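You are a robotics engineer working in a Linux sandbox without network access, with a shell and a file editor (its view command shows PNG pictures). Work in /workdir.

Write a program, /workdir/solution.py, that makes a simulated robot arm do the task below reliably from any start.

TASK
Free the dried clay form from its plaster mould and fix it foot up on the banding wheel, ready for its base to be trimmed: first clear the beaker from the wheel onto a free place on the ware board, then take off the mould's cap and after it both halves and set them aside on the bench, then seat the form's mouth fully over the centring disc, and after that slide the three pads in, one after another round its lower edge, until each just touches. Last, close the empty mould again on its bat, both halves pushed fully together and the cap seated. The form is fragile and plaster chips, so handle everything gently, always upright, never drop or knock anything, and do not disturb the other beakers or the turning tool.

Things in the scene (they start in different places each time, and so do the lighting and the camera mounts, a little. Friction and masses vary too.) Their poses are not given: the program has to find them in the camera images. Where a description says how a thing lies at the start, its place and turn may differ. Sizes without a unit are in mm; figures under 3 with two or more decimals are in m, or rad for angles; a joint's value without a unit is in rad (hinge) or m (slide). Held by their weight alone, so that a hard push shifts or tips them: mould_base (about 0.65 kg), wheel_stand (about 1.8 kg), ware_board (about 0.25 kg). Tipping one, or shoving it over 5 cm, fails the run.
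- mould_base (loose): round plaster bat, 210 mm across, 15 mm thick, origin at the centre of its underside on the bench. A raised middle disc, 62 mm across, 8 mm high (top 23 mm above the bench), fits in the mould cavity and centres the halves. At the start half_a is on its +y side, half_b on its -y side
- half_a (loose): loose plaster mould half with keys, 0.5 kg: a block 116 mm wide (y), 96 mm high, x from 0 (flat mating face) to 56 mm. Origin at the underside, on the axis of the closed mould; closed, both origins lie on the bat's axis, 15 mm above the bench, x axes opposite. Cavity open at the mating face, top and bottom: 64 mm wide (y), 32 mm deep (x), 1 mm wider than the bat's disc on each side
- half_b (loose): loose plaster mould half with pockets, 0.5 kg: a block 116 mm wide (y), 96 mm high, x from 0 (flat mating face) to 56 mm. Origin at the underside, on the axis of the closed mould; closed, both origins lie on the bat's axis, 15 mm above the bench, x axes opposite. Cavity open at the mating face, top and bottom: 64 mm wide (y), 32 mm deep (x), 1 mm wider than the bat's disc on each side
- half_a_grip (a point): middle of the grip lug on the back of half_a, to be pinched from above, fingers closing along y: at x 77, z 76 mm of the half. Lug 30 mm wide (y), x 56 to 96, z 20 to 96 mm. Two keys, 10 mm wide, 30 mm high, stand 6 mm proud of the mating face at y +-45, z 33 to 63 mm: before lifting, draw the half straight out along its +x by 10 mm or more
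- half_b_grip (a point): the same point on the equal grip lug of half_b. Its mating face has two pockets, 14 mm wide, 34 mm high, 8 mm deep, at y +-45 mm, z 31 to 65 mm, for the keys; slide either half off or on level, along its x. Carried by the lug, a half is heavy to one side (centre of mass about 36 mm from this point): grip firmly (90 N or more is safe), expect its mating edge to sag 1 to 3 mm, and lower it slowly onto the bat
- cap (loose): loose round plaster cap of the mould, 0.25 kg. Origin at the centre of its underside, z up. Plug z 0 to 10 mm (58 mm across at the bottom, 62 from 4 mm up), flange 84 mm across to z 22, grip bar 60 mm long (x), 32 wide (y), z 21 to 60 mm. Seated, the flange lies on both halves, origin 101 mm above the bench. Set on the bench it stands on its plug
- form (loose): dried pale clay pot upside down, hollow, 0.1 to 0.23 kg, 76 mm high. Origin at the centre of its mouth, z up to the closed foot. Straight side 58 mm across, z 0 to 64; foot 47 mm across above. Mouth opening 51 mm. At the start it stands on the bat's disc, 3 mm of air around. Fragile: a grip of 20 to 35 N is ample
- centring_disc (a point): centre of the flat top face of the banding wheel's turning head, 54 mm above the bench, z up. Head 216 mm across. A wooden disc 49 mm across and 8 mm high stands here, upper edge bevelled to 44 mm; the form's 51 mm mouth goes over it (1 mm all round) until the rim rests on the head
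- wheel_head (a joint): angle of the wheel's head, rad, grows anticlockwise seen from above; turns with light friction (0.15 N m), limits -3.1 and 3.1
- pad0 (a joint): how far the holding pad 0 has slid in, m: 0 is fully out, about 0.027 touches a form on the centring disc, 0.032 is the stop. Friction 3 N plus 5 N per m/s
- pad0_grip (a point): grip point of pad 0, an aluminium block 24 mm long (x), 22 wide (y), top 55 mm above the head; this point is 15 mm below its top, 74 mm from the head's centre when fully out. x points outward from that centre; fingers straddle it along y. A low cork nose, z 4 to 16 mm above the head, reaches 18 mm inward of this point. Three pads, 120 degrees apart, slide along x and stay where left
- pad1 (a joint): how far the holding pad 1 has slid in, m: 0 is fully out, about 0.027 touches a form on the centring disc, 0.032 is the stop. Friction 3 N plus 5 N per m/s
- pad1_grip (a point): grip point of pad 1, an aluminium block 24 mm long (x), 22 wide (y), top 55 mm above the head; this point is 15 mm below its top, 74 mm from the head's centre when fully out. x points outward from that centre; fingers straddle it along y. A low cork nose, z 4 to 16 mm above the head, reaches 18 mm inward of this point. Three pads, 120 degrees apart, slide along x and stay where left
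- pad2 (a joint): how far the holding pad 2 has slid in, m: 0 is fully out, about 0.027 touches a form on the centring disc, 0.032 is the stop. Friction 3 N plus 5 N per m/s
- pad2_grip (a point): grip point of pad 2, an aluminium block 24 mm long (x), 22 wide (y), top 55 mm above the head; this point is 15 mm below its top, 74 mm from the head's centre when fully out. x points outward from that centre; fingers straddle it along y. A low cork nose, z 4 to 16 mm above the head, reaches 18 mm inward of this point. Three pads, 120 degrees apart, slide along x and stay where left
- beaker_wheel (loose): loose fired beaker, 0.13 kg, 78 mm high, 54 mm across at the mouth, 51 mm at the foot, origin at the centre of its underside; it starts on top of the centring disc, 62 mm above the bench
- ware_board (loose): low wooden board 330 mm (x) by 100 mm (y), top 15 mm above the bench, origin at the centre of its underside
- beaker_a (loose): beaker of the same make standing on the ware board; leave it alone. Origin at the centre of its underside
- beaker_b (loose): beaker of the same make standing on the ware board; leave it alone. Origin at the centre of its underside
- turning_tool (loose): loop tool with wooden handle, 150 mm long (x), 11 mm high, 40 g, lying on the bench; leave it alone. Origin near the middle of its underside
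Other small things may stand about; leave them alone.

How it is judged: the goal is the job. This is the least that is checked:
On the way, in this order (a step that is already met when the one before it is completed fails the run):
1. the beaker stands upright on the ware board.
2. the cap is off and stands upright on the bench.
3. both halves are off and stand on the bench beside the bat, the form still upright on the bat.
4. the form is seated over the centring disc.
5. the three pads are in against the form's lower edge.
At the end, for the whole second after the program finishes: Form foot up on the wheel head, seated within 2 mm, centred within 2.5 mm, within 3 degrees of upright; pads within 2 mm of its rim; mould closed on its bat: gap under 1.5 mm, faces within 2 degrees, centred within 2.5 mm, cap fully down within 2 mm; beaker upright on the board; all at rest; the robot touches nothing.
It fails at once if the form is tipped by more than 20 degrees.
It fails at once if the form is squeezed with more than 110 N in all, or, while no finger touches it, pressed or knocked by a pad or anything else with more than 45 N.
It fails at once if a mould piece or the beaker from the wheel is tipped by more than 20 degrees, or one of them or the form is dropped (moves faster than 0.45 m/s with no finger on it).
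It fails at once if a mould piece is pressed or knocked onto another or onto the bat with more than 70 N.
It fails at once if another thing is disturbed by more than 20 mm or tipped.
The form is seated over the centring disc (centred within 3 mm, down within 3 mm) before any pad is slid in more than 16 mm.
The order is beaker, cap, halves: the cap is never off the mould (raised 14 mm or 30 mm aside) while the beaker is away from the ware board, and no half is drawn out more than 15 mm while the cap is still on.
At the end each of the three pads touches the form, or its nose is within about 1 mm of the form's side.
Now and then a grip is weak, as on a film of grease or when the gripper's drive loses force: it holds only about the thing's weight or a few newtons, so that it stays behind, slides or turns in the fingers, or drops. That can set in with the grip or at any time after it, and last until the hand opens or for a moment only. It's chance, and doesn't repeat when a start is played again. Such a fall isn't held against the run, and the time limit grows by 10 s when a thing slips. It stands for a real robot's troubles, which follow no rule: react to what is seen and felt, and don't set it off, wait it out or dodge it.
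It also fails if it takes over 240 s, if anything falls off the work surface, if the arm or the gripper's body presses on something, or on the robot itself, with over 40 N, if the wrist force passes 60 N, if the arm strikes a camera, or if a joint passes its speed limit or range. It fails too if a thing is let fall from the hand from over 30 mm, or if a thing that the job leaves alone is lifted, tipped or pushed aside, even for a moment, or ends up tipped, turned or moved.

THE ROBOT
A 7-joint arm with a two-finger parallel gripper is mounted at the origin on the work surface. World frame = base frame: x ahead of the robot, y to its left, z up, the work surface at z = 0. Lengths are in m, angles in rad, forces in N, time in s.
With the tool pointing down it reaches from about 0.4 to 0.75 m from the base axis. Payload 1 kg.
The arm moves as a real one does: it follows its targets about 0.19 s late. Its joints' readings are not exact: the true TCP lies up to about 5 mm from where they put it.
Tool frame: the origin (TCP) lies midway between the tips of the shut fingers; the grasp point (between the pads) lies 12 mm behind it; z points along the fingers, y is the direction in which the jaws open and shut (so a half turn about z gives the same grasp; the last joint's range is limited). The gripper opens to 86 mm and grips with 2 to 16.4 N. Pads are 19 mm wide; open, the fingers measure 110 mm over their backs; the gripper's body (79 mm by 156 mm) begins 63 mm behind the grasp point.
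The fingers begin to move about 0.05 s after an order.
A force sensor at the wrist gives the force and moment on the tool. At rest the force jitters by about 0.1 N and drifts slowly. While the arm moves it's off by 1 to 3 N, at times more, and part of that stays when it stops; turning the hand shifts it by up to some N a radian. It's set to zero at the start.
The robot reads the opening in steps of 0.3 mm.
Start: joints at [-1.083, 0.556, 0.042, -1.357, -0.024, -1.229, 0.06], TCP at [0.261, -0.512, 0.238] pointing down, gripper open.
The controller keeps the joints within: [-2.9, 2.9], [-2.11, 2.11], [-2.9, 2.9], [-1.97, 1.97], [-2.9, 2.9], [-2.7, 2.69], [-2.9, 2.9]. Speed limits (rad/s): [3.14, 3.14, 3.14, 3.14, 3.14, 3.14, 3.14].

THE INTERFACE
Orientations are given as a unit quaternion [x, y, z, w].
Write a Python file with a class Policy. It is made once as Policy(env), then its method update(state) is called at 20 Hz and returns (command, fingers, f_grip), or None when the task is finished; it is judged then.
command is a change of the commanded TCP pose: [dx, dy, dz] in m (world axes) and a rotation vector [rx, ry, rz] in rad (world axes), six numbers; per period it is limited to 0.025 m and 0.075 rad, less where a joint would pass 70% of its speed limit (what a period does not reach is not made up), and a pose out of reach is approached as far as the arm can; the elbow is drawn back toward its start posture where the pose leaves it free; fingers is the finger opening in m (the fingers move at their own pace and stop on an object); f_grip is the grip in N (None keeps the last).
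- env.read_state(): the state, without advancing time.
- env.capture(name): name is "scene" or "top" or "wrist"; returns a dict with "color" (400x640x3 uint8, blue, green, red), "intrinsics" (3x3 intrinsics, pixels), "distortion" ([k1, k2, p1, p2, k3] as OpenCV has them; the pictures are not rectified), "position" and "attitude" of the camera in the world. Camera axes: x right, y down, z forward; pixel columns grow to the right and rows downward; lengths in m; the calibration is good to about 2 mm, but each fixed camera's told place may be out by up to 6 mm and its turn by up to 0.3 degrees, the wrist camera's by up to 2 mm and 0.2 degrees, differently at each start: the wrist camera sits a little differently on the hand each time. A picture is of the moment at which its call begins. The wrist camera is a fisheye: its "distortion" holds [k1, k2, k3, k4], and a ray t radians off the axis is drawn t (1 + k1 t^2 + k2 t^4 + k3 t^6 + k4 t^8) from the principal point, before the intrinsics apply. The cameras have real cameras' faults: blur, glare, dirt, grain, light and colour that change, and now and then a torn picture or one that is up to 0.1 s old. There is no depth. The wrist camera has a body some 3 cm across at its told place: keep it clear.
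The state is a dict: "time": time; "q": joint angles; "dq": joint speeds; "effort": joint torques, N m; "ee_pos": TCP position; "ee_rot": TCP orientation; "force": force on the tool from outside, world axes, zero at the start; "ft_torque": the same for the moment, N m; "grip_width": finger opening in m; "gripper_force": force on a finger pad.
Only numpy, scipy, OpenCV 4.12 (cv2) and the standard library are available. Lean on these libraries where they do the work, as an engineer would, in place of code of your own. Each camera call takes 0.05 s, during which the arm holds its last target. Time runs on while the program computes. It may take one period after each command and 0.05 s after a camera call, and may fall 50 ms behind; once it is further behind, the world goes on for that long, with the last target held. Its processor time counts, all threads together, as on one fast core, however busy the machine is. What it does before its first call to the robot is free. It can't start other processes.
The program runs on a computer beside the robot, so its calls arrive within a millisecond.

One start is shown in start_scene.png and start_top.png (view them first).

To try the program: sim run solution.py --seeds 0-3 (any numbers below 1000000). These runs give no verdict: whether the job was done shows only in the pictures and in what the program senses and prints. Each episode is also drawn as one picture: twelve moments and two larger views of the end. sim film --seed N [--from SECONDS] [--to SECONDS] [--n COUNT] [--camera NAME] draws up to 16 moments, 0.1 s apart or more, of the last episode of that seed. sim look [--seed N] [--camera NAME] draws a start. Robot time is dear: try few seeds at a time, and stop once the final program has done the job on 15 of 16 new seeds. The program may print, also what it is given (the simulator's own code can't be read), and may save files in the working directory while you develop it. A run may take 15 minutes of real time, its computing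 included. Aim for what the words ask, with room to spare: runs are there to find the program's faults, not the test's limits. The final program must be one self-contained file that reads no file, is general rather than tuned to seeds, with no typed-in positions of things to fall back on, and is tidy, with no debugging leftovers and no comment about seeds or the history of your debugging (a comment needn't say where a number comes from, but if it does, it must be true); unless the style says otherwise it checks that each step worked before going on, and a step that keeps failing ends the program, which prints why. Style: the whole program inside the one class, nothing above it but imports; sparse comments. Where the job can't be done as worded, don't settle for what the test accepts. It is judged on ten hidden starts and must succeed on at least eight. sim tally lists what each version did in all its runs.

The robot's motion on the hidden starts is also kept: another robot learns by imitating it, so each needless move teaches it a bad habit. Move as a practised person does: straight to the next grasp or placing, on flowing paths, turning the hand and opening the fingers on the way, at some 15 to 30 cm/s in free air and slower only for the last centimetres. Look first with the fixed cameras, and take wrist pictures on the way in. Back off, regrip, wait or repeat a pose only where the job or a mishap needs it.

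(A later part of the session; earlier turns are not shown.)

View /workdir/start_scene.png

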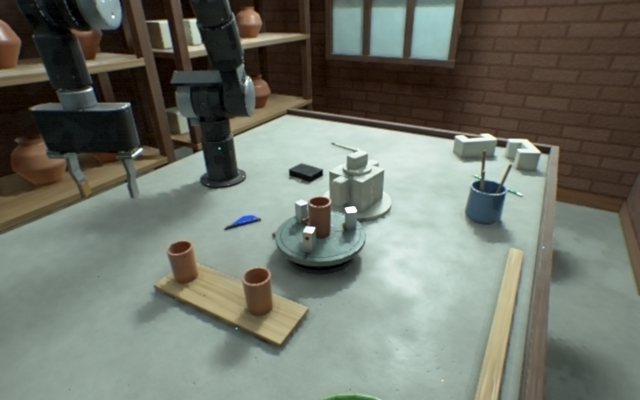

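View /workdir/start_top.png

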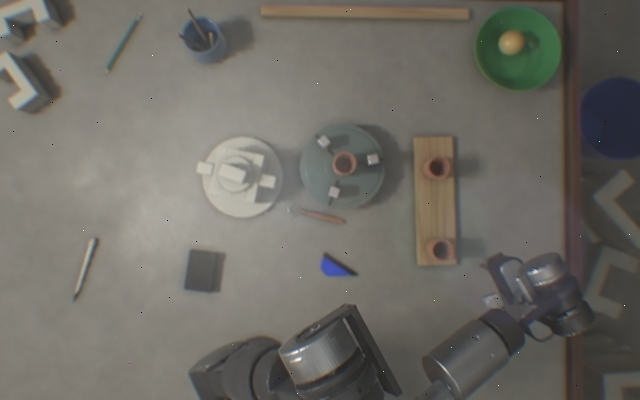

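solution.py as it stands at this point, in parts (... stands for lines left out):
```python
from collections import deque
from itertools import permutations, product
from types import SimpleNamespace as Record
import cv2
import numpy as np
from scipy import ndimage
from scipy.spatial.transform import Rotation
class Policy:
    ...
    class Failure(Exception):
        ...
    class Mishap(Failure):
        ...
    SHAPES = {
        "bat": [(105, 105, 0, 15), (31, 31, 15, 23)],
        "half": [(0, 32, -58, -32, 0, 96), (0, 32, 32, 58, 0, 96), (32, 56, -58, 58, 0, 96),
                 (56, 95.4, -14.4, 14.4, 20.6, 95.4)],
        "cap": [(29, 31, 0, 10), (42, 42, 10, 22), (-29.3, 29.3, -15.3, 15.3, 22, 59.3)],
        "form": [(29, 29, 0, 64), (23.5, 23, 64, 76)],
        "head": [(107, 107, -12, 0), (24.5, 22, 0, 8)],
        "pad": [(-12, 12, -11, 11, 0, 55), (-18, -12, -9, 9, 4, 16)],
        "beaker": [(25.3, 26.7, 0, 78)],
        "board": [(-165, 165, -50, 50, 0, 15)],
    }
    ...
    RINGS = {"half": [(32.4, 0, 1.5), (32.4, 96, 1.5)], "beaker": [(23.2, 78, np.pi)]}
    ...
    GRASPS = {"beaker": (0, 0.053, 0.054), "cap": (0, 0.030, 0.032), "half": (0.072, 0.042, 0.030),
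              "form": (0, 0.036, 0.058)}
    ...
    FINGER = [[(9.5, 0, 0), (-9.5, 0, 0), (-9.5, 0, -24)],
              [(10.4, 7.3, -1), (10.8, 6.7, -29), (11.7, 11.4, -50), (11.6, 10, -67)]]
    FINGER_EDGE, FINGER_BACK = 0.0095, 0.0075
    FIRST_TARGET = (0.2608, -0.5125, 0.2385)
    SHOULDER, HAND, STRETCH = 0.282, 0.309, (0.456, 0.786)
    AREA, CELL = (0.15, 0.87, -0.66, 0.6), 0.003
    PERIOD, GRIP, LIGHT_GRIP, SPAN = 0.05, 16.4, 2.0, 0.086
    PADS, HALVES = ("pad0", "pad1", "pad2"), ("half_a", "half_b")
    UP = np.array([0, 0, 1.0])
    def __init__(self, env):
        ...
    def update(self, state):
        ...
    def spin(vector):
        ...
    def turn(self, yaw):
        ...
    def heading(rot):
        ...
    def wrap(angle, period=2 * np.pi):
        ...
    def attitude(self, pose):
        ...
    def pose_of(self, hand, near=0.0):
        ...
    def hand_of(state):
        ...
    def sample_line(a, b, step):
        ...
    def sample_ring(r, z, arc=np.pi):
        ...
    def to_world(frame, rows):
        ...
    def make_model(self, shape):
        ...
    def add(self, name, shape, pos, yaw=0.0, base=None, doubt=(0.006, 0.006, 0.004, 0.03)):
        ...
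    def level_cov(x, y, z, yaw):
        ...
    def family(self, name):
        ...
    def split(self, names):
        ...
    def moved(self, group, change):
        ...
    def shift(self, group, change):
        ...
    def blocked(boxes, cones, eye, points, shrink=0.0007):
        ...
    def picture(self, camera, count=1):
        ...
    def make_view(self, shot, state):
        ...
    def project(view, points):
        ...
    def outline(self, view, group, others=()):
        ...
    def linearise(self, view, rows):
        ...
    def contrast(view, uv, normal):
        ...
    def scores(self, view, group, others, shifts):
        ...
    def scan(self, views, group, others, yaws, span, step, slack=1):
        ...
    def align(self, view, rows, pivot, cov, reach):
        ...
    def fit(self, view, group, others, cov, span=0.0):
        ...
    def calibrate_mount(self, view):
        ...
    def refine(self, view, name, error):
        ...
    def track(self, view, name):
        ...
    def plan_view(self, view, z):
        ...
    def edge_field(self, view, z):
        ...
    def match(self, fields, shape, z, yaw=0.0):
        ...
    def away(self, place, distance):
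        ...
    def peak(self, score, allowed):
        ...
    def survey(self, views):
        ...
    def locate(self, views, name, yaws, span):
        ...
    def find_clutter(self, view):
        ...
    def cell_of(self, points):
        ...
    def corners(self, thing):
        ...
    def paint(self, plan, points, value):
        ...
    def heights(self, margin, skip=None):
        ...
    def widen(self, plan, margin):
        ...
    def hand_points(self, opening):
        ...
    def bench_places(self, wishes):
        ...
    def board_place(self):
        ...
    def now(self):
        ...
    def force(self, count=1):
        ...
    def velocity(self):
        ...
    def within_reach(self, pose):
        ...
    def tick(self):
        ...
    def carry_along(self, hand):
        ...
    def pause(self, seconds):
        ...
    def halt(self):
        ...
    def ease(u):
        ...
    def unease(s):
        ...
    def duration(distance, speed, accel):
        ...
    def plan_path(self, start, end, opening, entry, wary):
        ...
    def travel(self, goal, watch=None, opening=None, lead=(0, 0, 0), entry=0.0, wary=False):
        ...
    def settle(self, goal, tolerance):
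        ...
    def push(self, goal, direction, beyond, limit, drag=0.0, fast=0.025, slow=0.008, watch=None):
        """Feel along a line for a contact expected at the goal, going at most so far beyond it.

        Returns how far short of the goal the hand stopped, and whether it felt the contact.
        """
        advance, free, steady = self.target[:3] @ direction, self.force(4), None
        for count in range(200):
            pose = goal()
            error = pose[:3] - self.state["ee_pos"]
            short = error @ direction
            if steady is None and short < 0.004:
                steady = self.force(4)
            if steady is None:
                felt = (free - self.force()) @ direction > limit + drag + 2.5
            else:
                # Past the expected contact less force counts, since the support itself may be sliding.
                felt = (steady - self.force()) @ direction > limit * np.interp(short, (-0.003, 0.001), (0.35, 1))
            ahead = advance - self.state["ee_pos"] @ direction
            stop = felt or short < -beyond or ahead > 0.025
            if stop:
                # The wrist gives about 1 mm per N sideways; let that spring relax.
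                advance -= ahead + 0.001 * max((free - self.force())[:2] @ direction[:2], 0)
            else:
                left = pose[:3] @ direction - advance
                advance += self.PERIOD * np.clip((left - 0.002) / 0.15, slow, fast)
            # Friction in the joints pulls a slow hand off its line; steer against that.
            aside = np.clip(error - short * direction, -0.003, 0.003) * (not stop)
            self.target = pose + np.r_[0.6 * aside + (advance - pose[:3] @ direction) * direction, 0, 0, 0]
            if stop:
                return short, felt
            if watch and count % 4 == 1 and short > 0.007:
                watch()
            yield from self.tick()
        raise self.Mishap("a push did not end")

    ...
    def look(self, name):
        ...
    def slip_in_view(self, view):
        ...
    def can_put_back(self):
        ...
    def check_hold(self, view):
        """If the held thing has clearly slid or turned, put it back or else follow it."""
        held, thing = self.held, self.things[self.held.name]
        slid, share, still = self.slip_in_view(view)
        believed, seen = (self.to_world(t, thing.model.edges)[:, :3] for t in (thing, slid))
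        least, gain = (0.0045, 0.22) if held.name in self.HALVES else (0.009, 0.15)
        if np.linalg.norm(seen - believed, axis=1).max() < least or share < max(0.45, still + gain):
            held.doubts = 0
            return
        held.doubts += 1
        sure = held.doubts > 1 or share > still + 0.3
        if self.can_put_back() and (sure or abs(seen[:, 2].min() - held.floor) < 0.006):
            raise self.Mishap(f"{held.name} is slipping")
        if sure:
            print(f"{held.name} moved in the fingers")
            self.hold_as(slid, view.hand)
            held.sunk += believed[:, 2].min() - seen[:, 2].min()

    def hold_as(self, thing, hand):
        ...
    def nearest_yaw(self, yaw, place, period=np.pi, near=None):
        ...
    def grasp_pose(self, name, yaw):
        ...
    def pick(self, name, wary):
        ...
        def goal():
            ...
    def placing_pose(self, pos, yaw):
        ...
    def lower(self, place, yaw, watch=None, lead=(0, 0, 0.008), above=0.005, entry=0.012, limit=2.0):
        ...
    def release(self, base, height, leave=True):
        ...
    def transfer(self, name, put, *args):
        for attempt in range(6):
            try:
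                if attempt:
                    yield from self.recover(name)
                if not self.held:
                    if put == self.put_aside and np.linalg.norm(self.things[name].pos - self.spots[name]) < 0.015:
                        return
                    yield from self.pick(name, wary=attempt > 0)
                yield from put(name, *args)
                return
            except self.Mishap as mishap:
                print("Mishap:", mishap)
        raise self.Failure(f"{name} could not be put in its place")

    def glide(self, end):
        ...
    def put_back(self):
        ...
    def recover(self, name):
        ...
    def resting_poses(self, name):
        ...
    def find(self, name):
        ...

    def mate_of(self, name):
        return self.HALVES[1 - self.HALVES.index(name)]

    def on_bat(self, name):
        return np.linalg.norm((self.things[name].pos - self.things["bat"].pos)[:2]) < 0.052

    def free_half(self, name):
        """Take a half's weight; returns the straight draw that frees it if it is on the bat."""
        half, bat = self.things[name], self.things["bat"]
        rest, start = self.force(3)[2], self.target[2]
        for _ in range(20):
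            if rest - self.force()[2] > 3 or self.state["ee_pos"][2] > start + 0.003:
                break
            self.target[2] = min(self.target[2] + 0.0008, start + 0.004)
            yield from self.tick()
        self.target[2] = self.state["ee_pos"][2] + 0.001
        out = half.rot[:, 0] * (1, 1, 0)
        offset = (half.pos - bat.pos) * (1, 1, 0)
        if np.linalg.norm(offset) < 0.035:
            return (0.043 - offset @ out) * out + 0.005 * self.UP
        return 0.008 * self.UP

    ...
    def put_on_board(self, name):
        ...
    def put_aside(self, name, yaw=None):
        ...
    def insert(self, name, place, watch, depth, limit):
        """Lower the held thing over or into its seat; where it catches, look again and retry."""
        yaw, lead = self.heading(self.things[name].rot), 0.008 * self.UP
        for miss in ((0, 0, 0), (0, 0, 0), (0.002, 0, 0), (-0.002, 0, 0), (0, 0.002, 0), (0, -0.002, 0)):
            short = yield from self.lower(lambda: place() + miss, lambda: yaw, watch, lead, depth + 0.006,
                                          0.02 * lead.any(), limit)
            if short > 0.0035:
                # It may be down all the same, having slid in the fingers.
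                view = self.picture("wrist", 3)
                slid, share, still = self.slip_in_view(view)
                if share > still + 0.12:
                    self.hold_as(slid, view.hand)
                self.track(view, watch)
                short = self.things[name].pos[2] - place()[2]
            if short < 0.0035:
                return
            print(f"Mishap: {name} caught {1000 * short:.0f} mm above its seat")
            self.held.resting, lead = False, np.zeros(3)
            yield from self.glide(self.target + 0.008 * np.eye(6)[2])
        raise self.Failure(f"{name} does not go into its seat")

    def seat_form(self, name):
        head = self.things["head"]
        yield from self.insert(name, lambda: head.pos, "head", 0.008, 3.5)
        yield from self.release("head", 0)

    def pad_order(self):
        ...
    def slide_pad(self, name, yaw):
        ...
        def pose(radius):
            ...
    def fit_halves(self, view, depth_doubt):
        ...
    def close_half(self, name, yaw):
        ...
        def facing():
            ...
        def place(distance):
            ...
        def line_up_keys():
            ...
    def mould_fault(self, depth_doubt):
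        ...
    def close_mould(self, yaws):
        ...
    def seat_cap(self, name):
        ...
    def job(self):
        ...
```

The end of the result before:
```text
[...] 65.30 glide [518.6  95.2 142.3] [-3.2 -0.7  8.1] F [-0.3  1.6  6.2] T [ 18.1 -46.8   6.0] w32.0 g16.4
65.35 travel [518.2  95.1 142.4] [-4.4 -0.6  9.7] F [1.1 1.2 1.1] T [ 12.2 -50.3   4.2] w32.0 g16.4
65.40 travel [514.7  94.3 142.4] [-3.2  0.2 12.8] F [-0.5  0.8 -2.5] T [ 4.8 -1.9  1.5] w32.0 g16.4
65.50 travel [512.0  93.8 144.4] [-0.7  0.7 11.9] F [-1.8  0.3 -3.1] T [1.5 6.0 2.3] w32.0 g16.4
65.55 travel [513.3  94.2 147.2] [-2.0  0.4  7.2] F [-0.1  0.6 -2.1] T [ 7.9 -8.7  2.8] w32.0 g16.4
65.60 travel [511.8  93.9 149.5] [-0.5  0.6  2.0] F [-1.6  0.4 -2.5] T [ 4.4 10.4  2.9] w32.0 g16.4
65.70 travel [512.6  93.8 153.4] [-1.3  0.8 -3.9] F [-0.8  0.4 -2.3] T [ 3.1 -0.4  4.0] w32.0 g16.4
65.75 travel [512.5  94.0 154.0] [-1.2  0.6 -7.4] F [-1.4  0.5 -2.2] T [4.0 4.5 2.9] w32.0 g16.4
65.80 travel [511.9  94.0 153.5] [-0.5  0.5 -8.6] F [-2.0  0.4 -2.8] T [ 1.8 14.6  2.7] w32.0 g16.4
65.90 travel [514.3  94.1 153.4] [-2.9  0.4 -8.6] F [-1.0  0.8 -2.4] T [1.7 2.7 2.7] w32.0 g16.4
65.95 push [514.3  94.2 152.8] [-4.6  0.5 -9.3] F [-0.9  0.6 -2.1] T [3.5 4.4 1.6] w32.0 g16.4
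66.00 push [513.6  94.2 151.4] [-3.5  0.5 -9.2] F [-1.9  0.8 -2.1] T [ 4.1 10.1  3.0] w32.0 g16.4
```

```bash
cd /workdir && python3 - <<'E'
s=open('solution.py').read()
def rep(a,b,n=1):
    global s
    assert s.count(a)==n,(a,s.count(a)); s=s.replace(a,b)
def between(a,b,new):
    global s
    i=s.index(a); j=s.index(b,i); s=s[:i]+new+s[j:]
between('''        yaw, lead = self.heading(self.things[name].rot), 0.008 * self.UP
        for miss''','''    def seat_form(''','''        yaw, lead = self.heading(self.things[name].rot), 0.008 * self.UP
        for attempt in range(3):
            if attempt:
                print(f"Mishap: {name} caught above its seat")
                self.held.resting, lead = False, np.zeros(3)
                yield from self.glide(self.target + 0.035 * np.eye(6)[2])
            short = yield from self.lower(place, lambda: yaw, watch, lead, depth + 0.006, 0.02, limit)
            if short < depth - 0.0035:
                return
            # It may be down all the same, having slid in the fingers.
            slid, share, _ = self.slip_in_view(self.picture("wrist"))
            if share > 0.45 and slid.pos[2] - place()[2] < 0.0035:
                return
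        raise self.Mishap(f"{name} does not go into its seat")

''')
rep('''        least, gain = (0.0045, 0.22) if held.name in self.HALVES else (0.009, 0.15)
''','''        # The cap's height in the fingers is the hardest to judge.
        least, gain = (0.009, 0.15) if held.name == "cap" else (0.0045, 0.22)
''')
rep('''                felt = (steady - self.force()) @ direction > limit * np.interp(short, (-0.003, 0.001), (0.35, 1))
''','''                share = np.interp(short, (-0.003, 0.001), (0.35, 1))
                felt = (steady - self.force()) @ direction > share * limit
''')
rep('''                if not self.held:
                    if put == self.put_aside and np.linalg.norm(self.things[name].pos - self.spots[name]) < 0.015:
                        return
                    yield from self.pick''','''                if not self.held:
                    if put == self.put_aside and self.at_spot(name):
                        return
                    yield from self.pick''')
rep('''    def free_half(self''','''    def at_spot(self, name):
        return np.linalg.norm(self.things[name].pos - self.spots[name]) < 0.015

    def free_half(self''')
open('solution.py','w').write(s)
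E
sed -n 590,1230p solution.py
```

```bash
cd /workdir/dev; export OPENBLAS_NUM_THREADS=1; python3 show.py 11 hold 49 53; python3 show.py 11 log 49.5 52.5 2;  python3 show.py 18 hold 20 25;  python3 show.py 18 log 21 24 2
```

```text
        if gap[merit.argmax()] < 0.062:
            raise self.Failure("no free place on the ware board")
        return places[merit.argmax()]

    # ---------------------------------------------------------------- motion

    def now(self):
        return self.state["time"]

    def force(self, count=1):
        return np.median([s["force"] for s in list(self.history)[-count:]], 0)

    def velocity(self):
        old, new = self.history[-2], self.history[-1]
        change = self.pose_of(self.hand_of(new)) - self.pose_of(self.hand_of(old))
        change[5] = self.wrap(change[5])
        return change / max(new["time"] - old["time"], self.PERIOD)

    def within_reach(self, pose):
        """Lean the hand where the elbow could not otherwise bend or stretch far enough."""
        wrist = pose[:3] - self.HAND * self.attitude(pose)[:, 2] - self.SHOULDER * self.UP
        stretch = np.linalg.norm(wrist)
        lean = (np.clip(stretch, *self.STRETCH) - stretch) / self.HAND
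        return pose + np.r_[0, 0, 0, lean * np.cross(self.UP, wrist / stretch)]

    def tick(self):
        """Let one period pass, keeping the held thing's pose and watching the grip."""
        yield
        if self.held:
            hand = self.hand_of(self.state)
            self.carry_along(hand)
            if hand.width < self.held.width - 0.005:
                name, self.held = self.held.name, None
                raise self.Mishap(f"{name} slipped out of the fingers")
            self.held.carried |= np.linalg.norm(hand.pos - self.held.origin[:3]) > 0.035
            if self.can_put_back() and self.state["gripper_force"] < 0.4 * self.GRIP:
                raise self.Mishap(f"the grip on {self.held.name} is weak")

    def carry_along(self, hand):
        thing = self.things[self.held.name]
        thing.pos, thing.rot = hand.pos + hand.rot @ self.held.pos, hand.rot @ self.held.rot

    def pause(self, seconds):
        for _ in range(round(seconds / self.PERIOD)):
            yield from self.tick()

    def halt(self):
        self.target = self.pose_of(self.hand_of(self.state), self.target[5])
        self.target[2] += 0.15 * max(self.velocity()[2], 0)

    @staticmethod
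    def ease(u):
        u = np.clip(u, 0, 1)
        return u * u * (3 - 2 * u)

    @staticmethod
    def unease(s):
        return 0.5 - np.sin(np.arcsin(1 - 2 * np.clip(s, 0, 1)) / 3)

    @staticmethod
    def duration(distance, speed, accel):
        return max(1.5 * abs(distance) / speed, np.sqrt(6 * abs(distance) / accel), 0.1)

    def plan_path(self, start, end, opening, entry, wary):
        """Top height, and start and length in time of the rise, the crossing and the descent."""
        speed, accel = (0.26, 0.8) if self.held else (0.3, 1.1)
        points = np.vstack([self.hand_points(w) for w in (self.state["grip_width"], opening)])
        if self.held:
            edges = self.things[self.held.name].model.edges[::3, :3]
            points = np.vstack([points, edges @ self.held.rot.T + self.held.pos])
        name = self.held and self.held.name
        plan = np.maximum(self.heights(0.009, name), self.widen(self.clutter, 0.009))
        # A half is carried low, so that it cannot topple if it slips.
        margin, spare = (0.007, 0.001) if name in self.HALVES else (0.01, 0.008)
        share = np.linspace(0, 1, 41)
        along = self.ease(share)
        poses = start + np.outer(along, end - start)
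        offsets = np.array([points @ self.attitude(pose).T for pose in poses])
        needed = (plan[self.cell_of(offsets + poses[:, None, :3])] - offsets[..., 2]).max(1) + margin
        needed[along > 0.8] = needed[along > 0.8].clip(end[2] + entry)
        if self.held and name not in self.HALVES:
            # Rise far enough to see that the thing comes along before moving it sideways.
            needed[along < 0.2] = needed[along < 0.2].clip(self.held.origin[2] + 0.026)
        way = np.linalg.norm((end - start)[:2]) + 0.05 * abs((end - start)[5])
        between = (along * way > 0.0015) & ((1 - along) * way > 0.0015)
        top = max([start[2], end[2], *(needed[between] + spare)])
        rise = self.duration(top - start[2], speed, accel)
        fall = self.duration(top - end[2], 0.05 if wary else 0.7 * speed, 0.5 * accel)
        cross = max(self.duration(np.linalg.norm((end - start)[:2]), speed, accel),
                    self.duration(np.linalg.norm((end - start)[3:]), 1.3, 5))
        clear = rise * self.unease((needed - start[2]) / max(top - start[2], 1e-6))
        cross_at = max([0, *(clear - cross * share)[between & (needed > start[2])]])
        sunk = fall * self.unease((top - needed) / max(top - end[2], 1e-6))
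        fall_at = max([0.7 * rise, cross_at + cross - 0.75 * fall,
                       *(cross_at + cross * share - sunk)[between & (needed > end[2])]])
        return top, np.array([0, cross_at, fall_at]), np.array([rise, cross, fall])

    def travel(self, goal, watch=None, opening=None, lead=(0, 0, 0), entry=0.0, wary=False):
        """Move in one arc, over whatever is in the way, to a goal that pictures may still correct.

        The lead is a slow first stretch; the entry is the least straight descent at the end.
        """
        lead = np.r_[lead, 0, 0, 0]
        start, aim = self.target + lead, goal()
        top, begins, lengths = self.plan_path(start, aim, opening or self.state["grip_width"], entry, wary)
        lead_time = self.duration(np.linalg.norm(lead), 0.08, 0.25)
        begins += 0.75 * lead_time * lead.any()
        total, t0, looked, due, t = (begins + lengths).max(), self.now(), -1, False, 0
        sunk, near = self.held and self.held.sunk, False
        while t < total:
            t = self.now() - t0 + self.PERIOD
            if due:
                self.look(watch if near else None)
                t = looked = t + self.PERIOD
            near = watch and np.linalg.norm((self.state["ee_pos"] - aim[:3])[:2]) < 0.1
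            often = near or (self.held and self.can_put_back())
            due = (near or self.held) and t - looked > (0.09 if often else 0.29) and t < total - 0.05
            # The arm holds its target during a picture, so the step before one is made longer.
            rise, cross, fall = self.ease((t + 0.5 * self.PERIOD * bool(due) - begins) / lengths)
            aim += 0.4 * (goal() - aim)
            self.target = start + cross * (aim - start) + lead * (self.ease(t / lead_time) - 1)
            self.target[2] += rise * (top - start[2]) + fall * (aim[2] - top) - cross * (aim - start)[2]
            if self.held:
                self.target[2] += (self.held.sunk - sunk) * (1 - fall)
            if opening and cross > 0.05:
                self.opening = opening
            yield from self.tick()
            if t > 0.6 and np.linalg.norm(self.force() - self.force(12)) > 11:
                raise self.Mishap("the hand met something on its way")
        self.target = goal()

    def settle(self, goal, tolerance):
        """Let the hand catch up with its goal; returns within a second in any case."""
        for _ in range(20):
            self.target = goal()
            error = self.target[:3] - self.state["ee_pos"]
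            if np.linalg.norm(error) < tolerance:
                return
            yield from self.tick()

    def push(self, goal, direction, beyond, limit, drag=0.0, fast=0.025, slow=0.008, watch=None):
        """Feel along a line for a contact expected at the goal, going at most so far beyond it.

        Returns how far short of the goal the hand stopped, and whether it felt the contact.
        """
        advance, free, steady = self.target[:3] @ direction, self.force(4), None
        for count in range(200):
            pose = goal()
            error = pose[:3] - self.state["ee_pos"]
            short = error @ direction
            if steady is None and short < 0.004:
                steady = self.force(4)
            if steady is None:
                felt = (free - self.force()) @ direction > limit + drag + 2.5
            else:
                # Past the expected contact less force counts, since the support itself may be sliding.
                share = np.interp(short, (-0.003, 0.001), (0.35, 1))
                felt = (steady - self.force()) @ direction > share * limit
            ahead = advance - self.state["ee_pos"] @ direction
            stop = felt or short < -beyond or ahead > 0.025
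            if stop:
                # The wrist gives about 1 mm per N sideways; let that spring relax.
                advance -= ahead + 0.001 * max((free - self.force())[:2] @ direction[:2], 0)
            else:
                left = pose[:3] @ direction - advance
                advance += self.PERIOD * np.clip((left - 0.002) / 0.15, slow, fast)
            # Friction in the joints pulls a slow hand off its line; steer against that.
            aside = np.clip(error - short * direction, -0.003, 0.003) * (not stop)
            self.target = pose + np.r_[0.6 * aside + (advance - pose[:3] @ direction) * direction, 0, 0, 0]
            if stop:
                return short, felt
            if watch and count % 4 == 1 and short > 0.007:
                watch()
            yield from self.tick()
        raise self.Mishap("a push did not end")

    # ---------------------------------------------------------------- handling

    def look(self, name):
        """One wrist picture, to check the held thing and to update the named one."""
        view = self.picture("wrist")
        if self.held:
            self.carry_along(view.hand)
            self.check_hold(view)
        return self.track(view, name) if name else False

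    def slip_in_view(self, view):
        """The held thing's best pose between the pads, its share matched, and that of its old pose."""
        group, others = self.split([self.held.name])
        thing, (across, axis, down) = group[0], view.hand.rot.T
        swing = np.r_[np.cross(axis, thing.pos - view.hand.pos + 0.012 * down), axis]
        modes = np.array([np.r_[0.001 * across, 0, 0, 0], np.r_[0.002 * down, 0, 0, 0], 0.03 * swing])
        cov = modes.T @ modes + np.diag(np.square([3e-4] * 3 + [0.004] * 3))
        still = self.align(view, self.outline(view, group, others), thing.pos, cov / 400, 2.0)[2]
        slides = np.outer(np.arange(0, 0.03, 0.0015), down)
        starts = []
        for angle in (-0.24, -0.12, 0, 0.12, 0.24):
            scores = self.scores(view, self.moved(group, angle * swing), others, slides)
            starts.append((scores.max(), angle * swing + np.r_[slides[scores.argmax()], 0, 0, 0]))
        start = max(starts, key=lambda s: s[0])[1]
        fits = [(trial, self.fit(view, trial, others, cov)) for trial in (group, self.moved(group, start))]
        trial, fit = fits[int(fits[1][1].share > fits[0][1].share + 0.05)]
        return self.moved(trial, fit.change)[0], fit.share, still

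    def can_put_back(self):
        """Whether the held thing is off its support, but still close above firm ground."""
        return not self.held.resting and (self.held.name in self.HALVES or not self.held.carried)

    def check_hold(self, view):
        """If the held thing has clearly slid or turned, put it back or else follow it."""
        held, thing = self.held, self.things[self.held.name]
        slid, share, still = self.slip_in_view(view)
        believed, seen = (self.to_world(t, thing.model.edges)[:, :3] for t in (thing, slid))
        # The cap's height in the fingers is the hardest to judge.
        least, gain = (0.009, 0.15) if held.name == "cap" else (0.0045, 0.22)
        if np.linalg.norm(seen - believed, axis=1).max() < least or share < max(0.45, still + gain):
            held.doubts = 0
            return
        held.doubts += 1
        sure = held.doubts > 1 or share > still + 0.3
        if self.can_put_back() and (sure or abs(seen[:, 2].min() - held.floor) < 0.006):
            raise self.Mishap(f"{held.name} is slipping")
        if sure:
            print(f"{held.name} moved in the fingers")
            self.hold_as(slid, view.hand)
            held.sunk += believed[:, 2].min() - seen[:, 2].min()

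    def hold_as(self, thing, hand):
        self.held.pos, self.held.rot = (thing.pos - hand.pos) @ hand.rot, hand.rot.T @ thing.rot
        self.carry_along(hand)

    def nearest_yaw(self, yaw, place, period=np.pi, near=None):
        """Of the hand turns that do the same, the nearest that the wrist can take easily."""
        near = self.target[5] if near is None else near
        options = near + self.wrap(yaw - near, period) + period * np.arange(-2, 3)
        twist = np.abs(options - np.arctan2(place[1], place[0]))
        return options[(np.abs(options - near) + 10 * (twist - 2.5).clip(0)).argmin()]

    def grasp_pose(self, name, yaw):
        thing = self.things[name]
        x, z, _ = self.GRASPS[thing.model.shape]
        if len(thing.model.boxes):
            yaw += self.wrap(self.heading(thing.rot) - yaw, np.pi)
        return np.r_[thing.pos + thing.rot @ (x, 0, z), np.cross(self.UP, thing.rot[:, 2])[:2], yaw]

    def pick(self, name, wary):
        thing = self.things[name]
        x, z, width = self.GRASPS[thing.model.shape]
        flat = len(thing.model.boxes) > 0
        yaw = self.nearest_yaw(self.heading(thing.rot) if flat else self.target[5], thing.pos)
        if name in self.HALVES and self.on_bat(self.mate_of(name)):
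            # This way round the camera sees the seam.
            yaw = self.nearest_yaw(self.heading(thing.rot) + np.pi, thing.pos, 2 * np.pi)

        def goal():
            return self.grasp_pose(name, yaw)

        yield from self.travel(goal, name, min(width + 0.024, self.SPAN), entry=0.03, wary=wary)
        self.opening = width + 0.012
        yield from self.tick()
        self.look(name)
        yield from self.settle(goal, 0.0015)
        self.opening, self.preload_until = 0, self.now() + 0.175
        for _ in range(10):
            yield from self.tick()
            before = self.history[-2]["grip_width"]
            if self.state["gripper_force"] > 0.6 * self.GRIP and before - self.state["grip_width"] < 0.0005:
                break
        hand = self.hand_of(self.state)
        if abs(hand.width - width) > 0.004:
            raise self.Mishap(f"the fingers did not close on {name}")
        # The fingers centre the thing between them and square up its flat sides.
        point = (thing.pos + thing.rot @ (x, 0, z) - hand.pos) @ hand.rot * (1, 0, 1)
        rot = hand.rot.T @ thing.rot
        if flat:
            rot = self.turn(-self.wrap(self.heading(rot), np.pi)) @ rot
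        self.held = Record(name=name, pos=point - rot @ (x, 0, z), rot=rot, width=hand.width,
                           origin=self.target.copy(), floor=thing.pos[2], doubts=0, sunk=0.0,
                           carried=False, resting=False)
        thing.base = None

    def placing_pose(self, pos, yaw):
        """The hand pose that has the held thing upright at a place."""
        rot = self.turn(yaw) @ self.held.rot.T
< truncated lines 285-339 >
...0.004
            goal = self.placing_pose(place, self.heading(thing.rot))
        yield from self.glide(np.r_[goal[:2], min(self.target[2], goal[2] + above), goal[3:]])
        yield from self.pause(0.25)
        yield from self.push(lambda: goal, -self.UP, 0, 2.0)
        thing.pos = goal[:3] + self.attitude(goal) @ held.pos

    def recover(self, name):
        """After a mishap: let go of the thing where it is supported, then draw back and find it."""
        self.halt()
        thing = self.things[name]
        if self.held and self.can_put_back():
            yield from self.put_back()
        if self.held and not self.held.resting:
            yield from self.glide(self.target + 0.015 * np.eye(6)[2])
            return
        if self.held:
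            # A light grip lets a thing that stands on one edge sink back gently.
            self.held, self.grip = None, self.LIGHT_GRIP
            yield from self.pause(0.3)
        self.opening, self.grip = min(self.GRASPS[thing.model.shape][2] + 0.028, self.SPAN), self.GRIP
        yield from self.pause(0.3)
        over = self.grasp_pose(name, 0)[:2]
        end = np.r_[over, max(self.target[2], thing.pos[2] + 0.11), 0, 0, self.target[5]]
        for _ in range(3):
            yield from self.travel(lambda: end)
            yield from self.settle(lambda: end, 0.002)
            if self.find(name):
                return
            end[2] += 0.03
        raise self.Failure(f"{name} is not to be found standing near where it was lost")

    def resting_poses(self, name):
        """Upright poses on a grid round a lost thing's last place, on whatever can carry it there."""
        thing, floor, plan = self.things[name], self.things["bat"].pos[2], self.heights(0, name)
        rot = self.turn(self.heading(thing.rot))
        points = thing.model.edges[:, :3] @ rot.T
        for place in thing.pos + np.mgrid[-4:5, -4:5, 0:1].reshape(3, -1).T * 0.018:
            under = plan[self.cell_of(place + points)]
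            rests = np.where(under > 0, under, floor) - points[:, 2]
            for level in np.unique(rests[points[:, 2] < 0.011].round(3)):
                fits = np.mean(np.abs(rests - level) < 0.002) > 0.04 and np.mean(rests > level + 0.003) < 0.12
                if fits and floor - 0.003 < level < thing.pos[2] + 0.012:
                    yield Record(model=thing.model, pos=np.r_[place[:2], level], rot=rot)

    def find(self, name):
        """Search the wrist view for a lost thing: first where it should be, then all round."""
        view, scene = self.picture("wrist", 3), self.picture("scene", 3)
        (thing,), others = self.split([name])
        yaws = np.arange(-3, 4) * 0.12 if len(thing.model.boxes) else [0]
        poses = sorted(self.resting_poses(name), key=lambda p: np.linalg.norm(p.pos - thing.pos))
        for count, enough in ((4, 0.58), (len(poses), 0.42)):
            scans = [self.scan([view], [pose], others, yaws, 0.009, 0.003) for pose in poses[:count]]
            found = []
            for k in np.argsort([-score for _, score in scans])[:6]:
                trial = self.moved([poses[k]], scans[k][0])
                for tilt in (1e-4, 1e-4, 0.1, 0.1):
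                    cov = np.diag(np.square([0.003, 0.003, 0.03 * tilt, tilt, tilt, 0.1]))
                    fit = self.fit(view, trial, others, cov)
                    trial = self.moved(trial, fit.change)
                    leans = trial[0].rot[2, 2] < np.cos(0.08)
                    if fit.count > 40 and leans == (tilt > 0.01):
                        # The side view tells heights apart that the wrist camera can confuse.
                        side = self.scan([scene], trial, others, [0], 0.009, 0.003)[1]
                        found.append((fit.share + 0.5 * side - 0.1 * leans, fit.share, leans, trial[0]))
            _, share, leans, best = max(found, key=lambda f: f[0], default=(0, 0, False, None))
            if share > enough:
                thing.pos, thing.rot, thing.base, thing.seen = best.pos, best.rot, None, None
                thing.cov = self.level_cov(0.002, 0.002, 0.002 * leans, 0.03)
                return True
        return False

    def mate_of(self, name):
        return self.HALVES[1 - self.HALVES.index(name)]

    def on_bat(self, name):
        return np.linalg.norm((self.things[name].pos - self.things["bat"].pos)[:2]) < 0.052

    def at_spot(self, name):
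        return np.linalg.norm(self.things[name].pos - self.spots[name]) < 0.015

    def free_half(self, name):
        """Take a half's weight; returns the straight draw that frees it if it is on the bat."""
        half, bat = self.things[name], self.things["bat"]
        rest, start = self.force(3)[2], self.target[2]
        for _ in range(20):
            if rest - self.force()[2] > 3 or self.state["ee_pos"][2] > start + 0.003:
                break
            self.target[2] = min(self.target[2] + 0.0008, start + 0.004)
            yield from self.tick()
        self.target[2] = self.state["ee_pos"][2] + 0.001
        out = half.rot[:, 0] * (1, 1, 0)
        offset = (half.pos - bat.pos) * (1, 1, 0)
        if np.linalg.norm(offset) < 0.035:
            return (0.043 - offset @ out) * out + 0.005 * self.UP
        return 0.008 * self.UP

    # ---------------------------------------------------------------- the steps

    def put_on_board(self, name):
        board, spot = self.things["board"], self.board_place()
        yaw = self.heading(self.things[name].rot)
        short = yield from self.lower(lambda: board.pos + board.rot @ spot, lambda: yaw, "board", above=0.006)
        if short > 0.008:
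            raise self.Mishap("the beaker stopped above the board")
        yield from self.release("board", 0.015)

    def put_aside(self, name, yaw=None):
        place, lead = np.r_[self.spots[name][:2], self.things["bat"].pos[2]], 0.012 * self.UP
        yaw = self.heading(self.things[name].rot) if yaw is None else yaw
        if name in self.HALVES:
            lead = yield from self.free_half(name)
        if (yield from self.lower(lambda: place, lambda: yaw, lead=lead)) > 0.007:
            raise self.Mishap(f"{name} stopped above the bench")
        yield from self.release(None, 0)

    def insert(self, name, place, watch, depth, limit):
        """Lower the held thing over or into its seat; where it catches, look again and retry."""
        yaw, lead = self.heading(self.things[name].rot), 0.008 * self.UP
        for attempt in range(3):
            if attempt:
                print(f"Mishap: {name} caught above its seat")
                self.held.resting, lead = False, np.zeros(3)
                yield from self.glide(self.target + 0.035 * np.eye(6)[2])
            short = yield from self.lower(place, lambda: yaw, watch, lead, depth + 0.006, 0.02, limit)
            if short < depth - 0.0035:
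                return
            # It may be down all the same, having slid in the fingers.
            slid, share, _ = self.slip_in_view(self.picture("wrist"))
            if share > 0.45 and slid.pos[2] - place()[2] < 0.0035:
                return
        raise self.Mishap(f"{name} does not go into its seat")

    def seat_form(self, name):
        head = self.things["head"]
        yield from self.insert(name, lambda: head.pos, "head", 0.008, 3.5)
        yield from self.release("head", 0)

    def pad_order(self):
        """The round of the pads, with a hand turn for each, that takes the least travel and turning."""
        rounds = []
        for names in permutations(self.PADS):
            pos, yaws, cost = self.target[:3], [self.target[5]], 0
            for name in (*names, "half_b"):
                thing = self.things[name]
                period = np.pi / 2 if name in self.PADS else np.pi
                yaws.append(self.nearest_yaw(self.heading(thing.rot), thing.pos, period, yaws[-1]))
                cost += np.linalg.norm(thing.pos - pos) + 0.1 * abs(yaws[-1] - yaws[-2])
                pos = thing.pos
            rounds.append((cost, list(zip(names, yaws[1:]))))
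        return min(rounds)[1]

    def slide_pad(self, name, yaw):
        """Push a pad in with the shut fingertips: a gripped pad lets the arm lift or drag the wheel."""
        pad, head = self.things[name], self.things["head"]
        edgewise = abs(np.cos(yaw - self.heading(pad.rot))) > 0.7
        behind = 0.012 + (self.FINGER_EDGE if edgewise else self.FINGER_BACK)

        def pose(radius):
            turn = yaw + self.wrap(self.heading(pad.rot) - yaw, np.pi / 2)
            return np.r_[head.pos + (radius + behind) * pad.rot[:, 0] + 0.036 * self.UP, 0, 0, turn]

        for _ in range(3):
            try:
                yield from self.travel(lambda: pose(0.083), name, 1e-4)
                yield from self.settle(lambda: pose(0.083), 0.008)
                short, felt = yield from self.push(lambda: pose(0.047), -pad.rot[:, 0], 0.004, 2.2, 4.0, 0.05)
                pad.pos = head.pos + (0.047 + max(short, 0)) * pad.rot[:, 0]
                self.target[:3] += 0.002 * pad.rot[:, 0]
                yield from self.pause(0.15)
                if felt and short < 0.0035:
                    return
                print(f"Mishap: {name} did not come to touch the form")
            except self.Mishap as mishap:
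                print("Mishap:", mishap)
                self.halt()
        raise self.Failure(f"{name} could not be slid in")

    def fit_halves(self, view, depth_doubt):
        """Fit both halves in one view; returns whether both were seen well."""
        fitted = {}
        for name in self.HALVES:
            group, others = self.split([name])
            for span in (0.009, 0):
                fit = self.fit(view, group, others, self.level_cov(0.003, 0.003, depth_doubt, 0.03), span)
                group = self.moved(group, fit.change)
            if fit.share < 0.35 or fit.count < 30:
                return False
            fitted[name] = group[0]
        for name, seen in fitted.items():
            self.things[name].pos, self.things[name].rot = seen.pos, seen.rot
        return True

    def close_half(self, name, yaw):
        """Stand a half on the bat, a little out, and push it home with the fingers eased open."""
        half, mate, bat = self.things[name], self.things[self.mate_of(name)], self.things["bat"]
        second, behind = self.on_bat(self.mate_of(name)), 0.056 + self.FINGER_EDGE

        def facing():
            return self.heading(mate.rot) + np.pi if second else self.heading(bat.rot) + yaw

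        def place(distance):
            return bat.pos + 0.015 * self.UP + distance * self.turn(facing())[:, 0]

        def line_up_keys():
            if (self.state["ee_pos"] - end[:3]) @ out > 0.028:
                return
            view = self.picture("wrist")
            half.pos = half.pos - out * max(behind - (view.hand.pos - half.pos) @ out, 0)
            if self.fit_halves(view, 0.002):
                offset = (view.hand.pos - end[:3] + mate.pos - half.pos) @ side
                end[:3] += side * np.clip(offset, -0.002, 0.002)

        lead = yield from self.free_half(name)
        if (yield from self.lower(lambda: place(0.028), facing, "bat", lead, entry=0)) > 0.006:
            raise self.Mishap(f"{name} stopped above the bat")
        yield from self.release("bat", 0.015, leave=False)
        out, side, _ = self.turn(facing()).T
        end = np.r_[place(behind)[:2], self.state["ee_pos"][2], 0, 0, self.nearest_yaw(facing(), bat.pos)]
        short, _ = yield from self.push(lambda: end, -out, 0.003 if second else 0.0005, 3.0, 4.0, 0.03,
                                        watch=line_up_keys if second else None)
        half.pos, half.cov = place(short), self.level_cov(0.001, 0.001, 0, 0.006)
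        self.target[:3] += 0.002 * out
        self.opening = 0.05
        yield from self.pause(0.2)

    def mould_fault(self, depth_doubt):
        """Says what is wrong with the seam between the halves, if anything."""
        seen = any(self.fit_halves(self.picture("wrist"), depth_doubt) for _ in range(3))
        a, b = (self.things[name] for name in self.HALVES)
        a.pos[2] = b.pos[2] = self.things["bat"].pos[2] + 0.015
        # The bevels make even a tight seam look about 1 mm wide.
        gap = (a.pos - b.pos) @ a.rot[:, 0] - 0.001
        if not seen:
            return "the seam of the mould cannot be made out"
        return f"the halves are {1000 * gap:.1f} mm apart" if gap > 0.0013 else None

    def close_mould(self, yaws):
        bat, name = self.things["bat"], "half_a"
        yield from self.transfer("half_b", self.close_half, yaws["half_b"])
        for _ in range(4):
            yield from self.transfer(name, self.close_half, yaws[name])
            fault = self.mould_fault(0.002)
            if not fault:
                return
            print("Mishap:", fault)
            name = max(self.HALVES, key=lambda n: (self.things[n].pos - bat.pos) @ self.things[n].rot[:, 0])
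        raise self.Failure(fault)

    def seat_cap(self, name):
        a, b = self.things["half_a"], self.things["half_b"]
        yield from self.insert(name, lambda: (a.pos + b.pos) / 2 + 0.086 * self.UP, "bat", 0.01, 2.5)
        yield from self.release("bat", 0.101)

    def job(self):
        self.calibrate_mount(self.picture("wrist", 3))
        for _ in range(3):
            missing = self.survey([self.picture("top", 3), self.picture("scene", 3)])
            yield from self.tick()
            if not missing:
                break
        else:
            raise self.Failure("could not find " + ", ".join(missing))
        bat = self.things["bat"]
        yaws = {name: self.heading(self.things[name].rot) for name in ("half_b", "half_a")}
        wishes = {name: bat.pos + 0.1 * self.turn(yaw)[:, 0] for name, yaw in yaws.items()}
        self.spots = self.bench_places({**wishes, "cap": wishes["half_a"]})

        yield from self.transfer("beaker", self.put_on_board)
        # The arm's height error, found at the wheel, is nearly the same at the mould.
        self.shift(self.split(self.family("bat"))[0], np.eye(6)[2] * (self.things["head"].pos[2] - 0.054))
        bat.cov = self.level_cov(0.006, 0.006, 0.0015, 0.03)

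        yield from self.transfer("cap", self.put_aside)
        self.add("form", "form", bat.pos + 0.023 * self.UP, 0, "bat", (0.001, 0.001, 0, 0))
        for name in self.HALVES:
            yield from self.transfer(name, self.put_aside, yaws[name])

        yield from self.transfer("form", self.seat_form)
        for name, turn in self.pad_order():
            yield from self.slide_pad(name, turn)

        yield from self.close_mould({name: yaw - self.heading(bat.rot) for name, yaw in yaws.items()})
        yield from self.transfer("cap", self.seat_cap)
        end = self.target + 0.07 * np.eye(6)[2]
        yield from self.travel(lambda: end, "bat")
        fault = self.mould_fault(0)
        if fault:
            raise self.Failure(fault)
```

```text
50.76 119 half_a [-0.5, 0.3, -0.2, -0.1, -0.5, 0.1] 0.67 still 0.62
50.96 120 half_a [-0.9, 0.4, 0.2, -0.1, -0.9, 0.0] 0.68 still 0.62
51.16 121 half_a [1.4, -0.0, 3.6, 0.1, -0.5, -0.3] 0.55 still 0.16
49.51 travel [530.1 247.1  80.0] [ -3.6   0.8 -33.4] F [-0.3  0.0  1.0] T [ 2.2 -4.6 -1.6] w53.9 g0.0
49.66 travel [527.3 247.5  59.9] [ -0.9   0.4 -19.5] F [-1.7 -0.1 -0.2] T [-1.0  3.7 -0.6] w53.9 g0.0
49.81 pick [527.0 248.1  46.9] [-0.6 -0.5 -6.8] F [-0.6  0.2 -0.3] T [0.7 0.2 0.5] w53.9 g0.0
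49.96 settle [526.4 248.4  41.7] [ 0.0 -1.0 -1.5] F [-0.8  0.3  0.1] T [ 0.1 -0.1 -0.5] w45.0 g0.0
50.06 settle [526.5 248.7  41.1] [-0.0 -1.3 -0.9] F [-0.6  0.5  0.1] T [0.3 0.3 0.2] w42.5 g0.0
50.16 settle [526.3 248.9  40.7] [ 0.2 -1.5 -0.6] F [-0.5  0.5  0.3] T [ 0.7  0.7 -0.8] w42.2 g0.0
50.26 settle [526.0 249.1  40.5] [ 0.4 -1.7 -0.4] F [-0.5  0.1  0.4] T [-0.5  0.8 -1.4] w41.9 g0.0
50.36 settle [525.9 249.1  40.3] [ 0.5 -1.7 -0.2] F [-0.7  0.4  0.2] T [ 1.0  1.4 -0.6] w41.9 g0.0
50.46 pick [526.2 248.3  40.2] [3.0 0.4 6.9] F [-0.6  0.2  0.2] T [ 0.9 -0.2 -0.8] w41.9 g0.0
50.56 pick [526.7 247.8  40.2] [2.5 0.8 6.9] F [-1.0 -0.1  0.1] T [ -8.1 -36.5  -2.0] w30.8 g2.0
50.66 free_half [526.6 247.8  40.3] [-0.2 -0.4  0.7] F [ 0.1  0.5 -2.9] T [  3.6 -19.5   3.4] w29.9 g16.4
50.76 travel [526.0 247.7  40.3] [ 0.5 -0.3  3.3] F [-0.9  0.2 -2.4] T [-2.2 -5.6 -1.0] w29.9 g16.4
50.91 travel [526.0 247.7  40.3] [ 0.5 -0.3  5.9] F [-0.9  0.6 -2.5] T [ 4.9 -8.6 -3.6] w29.9 g16.4
51.06 travel [525.6 246.4  43.0] [0.9 1.0 8.0] F [-0.6 -0.1 -3.4] T [-4.1 -4.6 -3.2] w29.9 g16.4
51.16 glide [525.3 246.2  45.4] [0.4 0.3 3.8] F [-0.7  0.0 -3.6] T [ 0.2 -8.5 -0.0] w29.9 g16.4
51.31 glide [524.1 246.9  51.0] [ 2.9  0.6 -1.8] F [-1.4  0.4 -3.7] T [14.3  6.5 -1.2] w29.9 g16.4
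51.41 pause [524.9 246.5  50.6] [ 2.2  0.9 -1.4] F [-0.3  0.2 -5.1] T [17.0 -8.4 -0.8] w29.9 g16.4
51.51 pause [525.1 246.3  51.0] [ 1.9  1.1 -1.8] F [-1.8  0.1 -4.9] T [16.0 -0.5 -2.3] w29.9 g16.4
51.61 push [527.1 247.7  51.5] [-0.1 -0.4 -3.5] F [-0.8  0.7 -4.4] T [18.3 -9.0 -2.5] w29.9 g16.4
51.71 push [526.8 247.8  51.3] [ 0.3 -0.7 -5.8] F [-1.5  0.2 -4.8] T [14.4 -0.5 -0.9] w29.9 g16.4
51.81 push [528.2 248.0  50.6] [-1.9 -0.9 -7.1] F [-0.5  0.2 -4.4] T [16.1 -7.6 -0.0] w29.9 g16.4
51.91 push [527.8 247.6  47.5] [-1.2 -0.3 -5.0] F [-1.6 -0.0 -5.1] T [12.5  1.1 -1.6] w29.9 g16.4
52.01 push [528.0 248.0  46.2] [-1.6 -0.9 -4.4] F [-1.5  0.7 -1.3] T [-0.4 34.5 -5.2] w29.9 g16.4
52.11 pause [529.3 248.6  45.1] [-2.2 -1.2  0.8] F [-1.0  0.5 -2.2] T [ 4.6 12.9 -4.9] w30.2 g2.0
52.21 pause [529.3 248.8  44.9] [-2.3 -1.4  1.1] F [-0.9  0.3 -2.5] T [ 1.7  4.4 -2.2] w30.2 g2.0
52.31 pause [529.3 248.9  44.8] [-2.2 -1.4  1.2] F [ 0.2  1.0 -2.2] T [ 11.5 -10.7   0.0] w30.2 g2.0
52.41 pause [528.5 248.3  44.8] [-1.5 -0.9  1.1] F [-0.0  1.0 -1.9] T [13.8 -9.9  1.3] w29.9 g16.4
21.93 54 half_b [0.6, 0.1, 0.1, 0.2, 0.2, -0.4] 0.69 still 0.65
22.12 55 half_b [0.7, 0.1, 0.2, 0.2, 0.4, -0.5] 0.69 still 0.65
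22.32 56 half_b [1.4, 0.2, 1.3, 0.1, 1.2, -0.5] 0.71 still 0.59
22.52 57 half_b [2.3, 0.2, 3.7, 0.2, 1.8, -0.6] 0.68 still 0.53
22.73 58 half_b [2.6, 0.2, 4.3, 0.0, 2.3, -0.4] 0.74 still 0.45
21.02 travel [550.3  50.4  65.1] [ 0.2 -0.1 -9.4] F [ 0.5  0.6 -0.9] T [-0.5 -0.1 -0.2] w53.9 g0.0
21.12 settle [550.0  50.3  59.2] [ 0.7  0.1 -3.6] F [ 0.7  0.5 -0.6] T [ 0.2  0.3 -0.0] w53.9 g0.0
21.27 pick [550.8  50.1  56.7] [2.8 0.6 5.9] F [0.8 0.5 0.0] T [1.3 0.2 1.4] w43.1 g0.0
21.38 pick [550.9  50.0  56.9] [2.8 0.7 5.8] F [1.4 0.2 0.1] T [ 5.3 12.9 -0.5] w30.8 g0.9
21.48 free_half [550.7  50.0  56.9] [-0.0  0.4 -0.4] F [0.4 0.7 0.3] T [ 5.3  1.6 -0.7] w29.9 g16.4
21.57 free_half [550.7  50.0  56.9] [-0.0  0.4  1.2] F [ 0.6  0.9 -0.2] T [ 6.3 -0.7 -0.3] w29.9 g16.4
21.68 free_half [550.7  50.0  56.9] [-0.0  0.4  2.8] F [ 0.7  0.9 -0.2] T [ 7.4 -1.8  0.2] w29.9 g16.4
21.77 free_half [550.7  50.0  56.9] [-0.0  0.4  2.8] F [ 1.6  1.0 -1.2] T [  9.4 -21.1  -0.3] w29.9 g16.4
21.88 travel [550.2  49.8  56.9] [0.4 0.3 1.0] F [ 2.3  0.9 -3.0] T [  6.8 -33.7  -3.0] w29.9 g16.4
22.02 travel [549.3  49.4  57.3] [ 0.5 -3.2  1.1] F [ 1.5  0.8 -3.9] T [  1.2 -25.1  -4.2] w29.9 g16.4
22.12 travel [549.4  49.2  57.3] [ -1.1 -10.3   2.0] F [ 1.7  0.8 -4.3] T [  1.8 -28.7  -3.5] w29.9 g16.4
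22.27 travel [549.8  48.5  58.9] [ -2.7 -15.5   1.1] F [ 1.1  1.2 -4.6] T [10.1 -6.1  0.8] w29.9 g16.4
22.43 travel [548.9  39.3  60.1] [ -3.7 -15.4   1.0] F [ 0.6  1.6 -3.3] T [ 4.1 -0.6  1.2] w29.9 g16.4
22.52 travel [547.3  32.7  60.4] [ -3.9 -17.0   1.7] F [ 0.8  1.2 -4.1] T [ 3.8 -2.3  2.1] w29.9 g16.4
22.68 travel [545.3  23.4  61.3] [  0.2 -15.5   3.1] F [ 0.9  0.9 -4.2] T [ 3.0 -0.3  0.1] w29.9 g16.4
22.82 glide [544.8  14.5  62.8] [ 0.2  7.3 -1.0] F [ 0.5  1.1 -3.9] T [9.4 5.7 1.9] w29.9 g16.4
22.93 glide [544.8  10.1  63.3] [ 0.4 12.8 -2.5] F [ 1.0 -1.6 -2.8] T [-33.4  -3.2  -5.3] w29.9 g16.4
23.02 pause [544.8  15.5  63.3] [ 0.5  7.4 -2.5] F [ 1.2  0.1 -2.4] T [-14.5   3.7  -1.5] w29.9 g16.4
23.12 pause [544.6  19.2  63.3] [ 0.6  3.7 -2.4] F [ 0.9  0.1 -3.0] T [-14.3   1.8  -2.1] w29.9 g16.4
23.23 push [544.5  20.1  63.3] [ 1.1  4.6 -3.1] F [ 0.7 -0.8 -2.8] T [-22.8   2.9  -2.1] w29.9 g16.4
23.32 push [544.5  21.4  63.1] [ 1.2  2.4 -3.8] F [ 0.7 -0.8 -1.1] T [-20.0   4.7  -1.0] w29.9 g16.4
23.43 push [544.9  22.2  61.9] [ 0.6  1.1 -3.3] F [-0.0 -1.4 -1.0] T [-24.1   8.2   0.5] w29.9 g16.4
23.52 push [545.2  23.2  60.3] [ 0.1 -0.5 -2.5] F [-0.2 -0.6 -0.9] T [-19.0   4.3   1.6] w29.9 g16.4
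23.62 push [545.2  23.0  59.1] [ 0.1 -0.2 -2.1] F [-0.2 -1.0 -1.2] T [-21.8   7.4   2.7] w29.9 g16.4
23.73 push [545.4  23.3  58.2] [-0.3 -0.6 -2.0] F [ 0.3 -1.0 -1.0] T [-19.5   8.3   1.7] w29.9 g16.4
23.82 pause [545.6  23.5  58.0] [-0.3 -0.6  0.0] F [-0.8 -0.4  2.9] T [-14.1  31.2   2.2] w29.9 g2.0
23.93 pause [545.6  23.5  58.0] [-0.3 -0.6  0.0] F [-1.0 -0.3  3.4] T [-13.7  35.9   1.0] w29.9 g2.0
```

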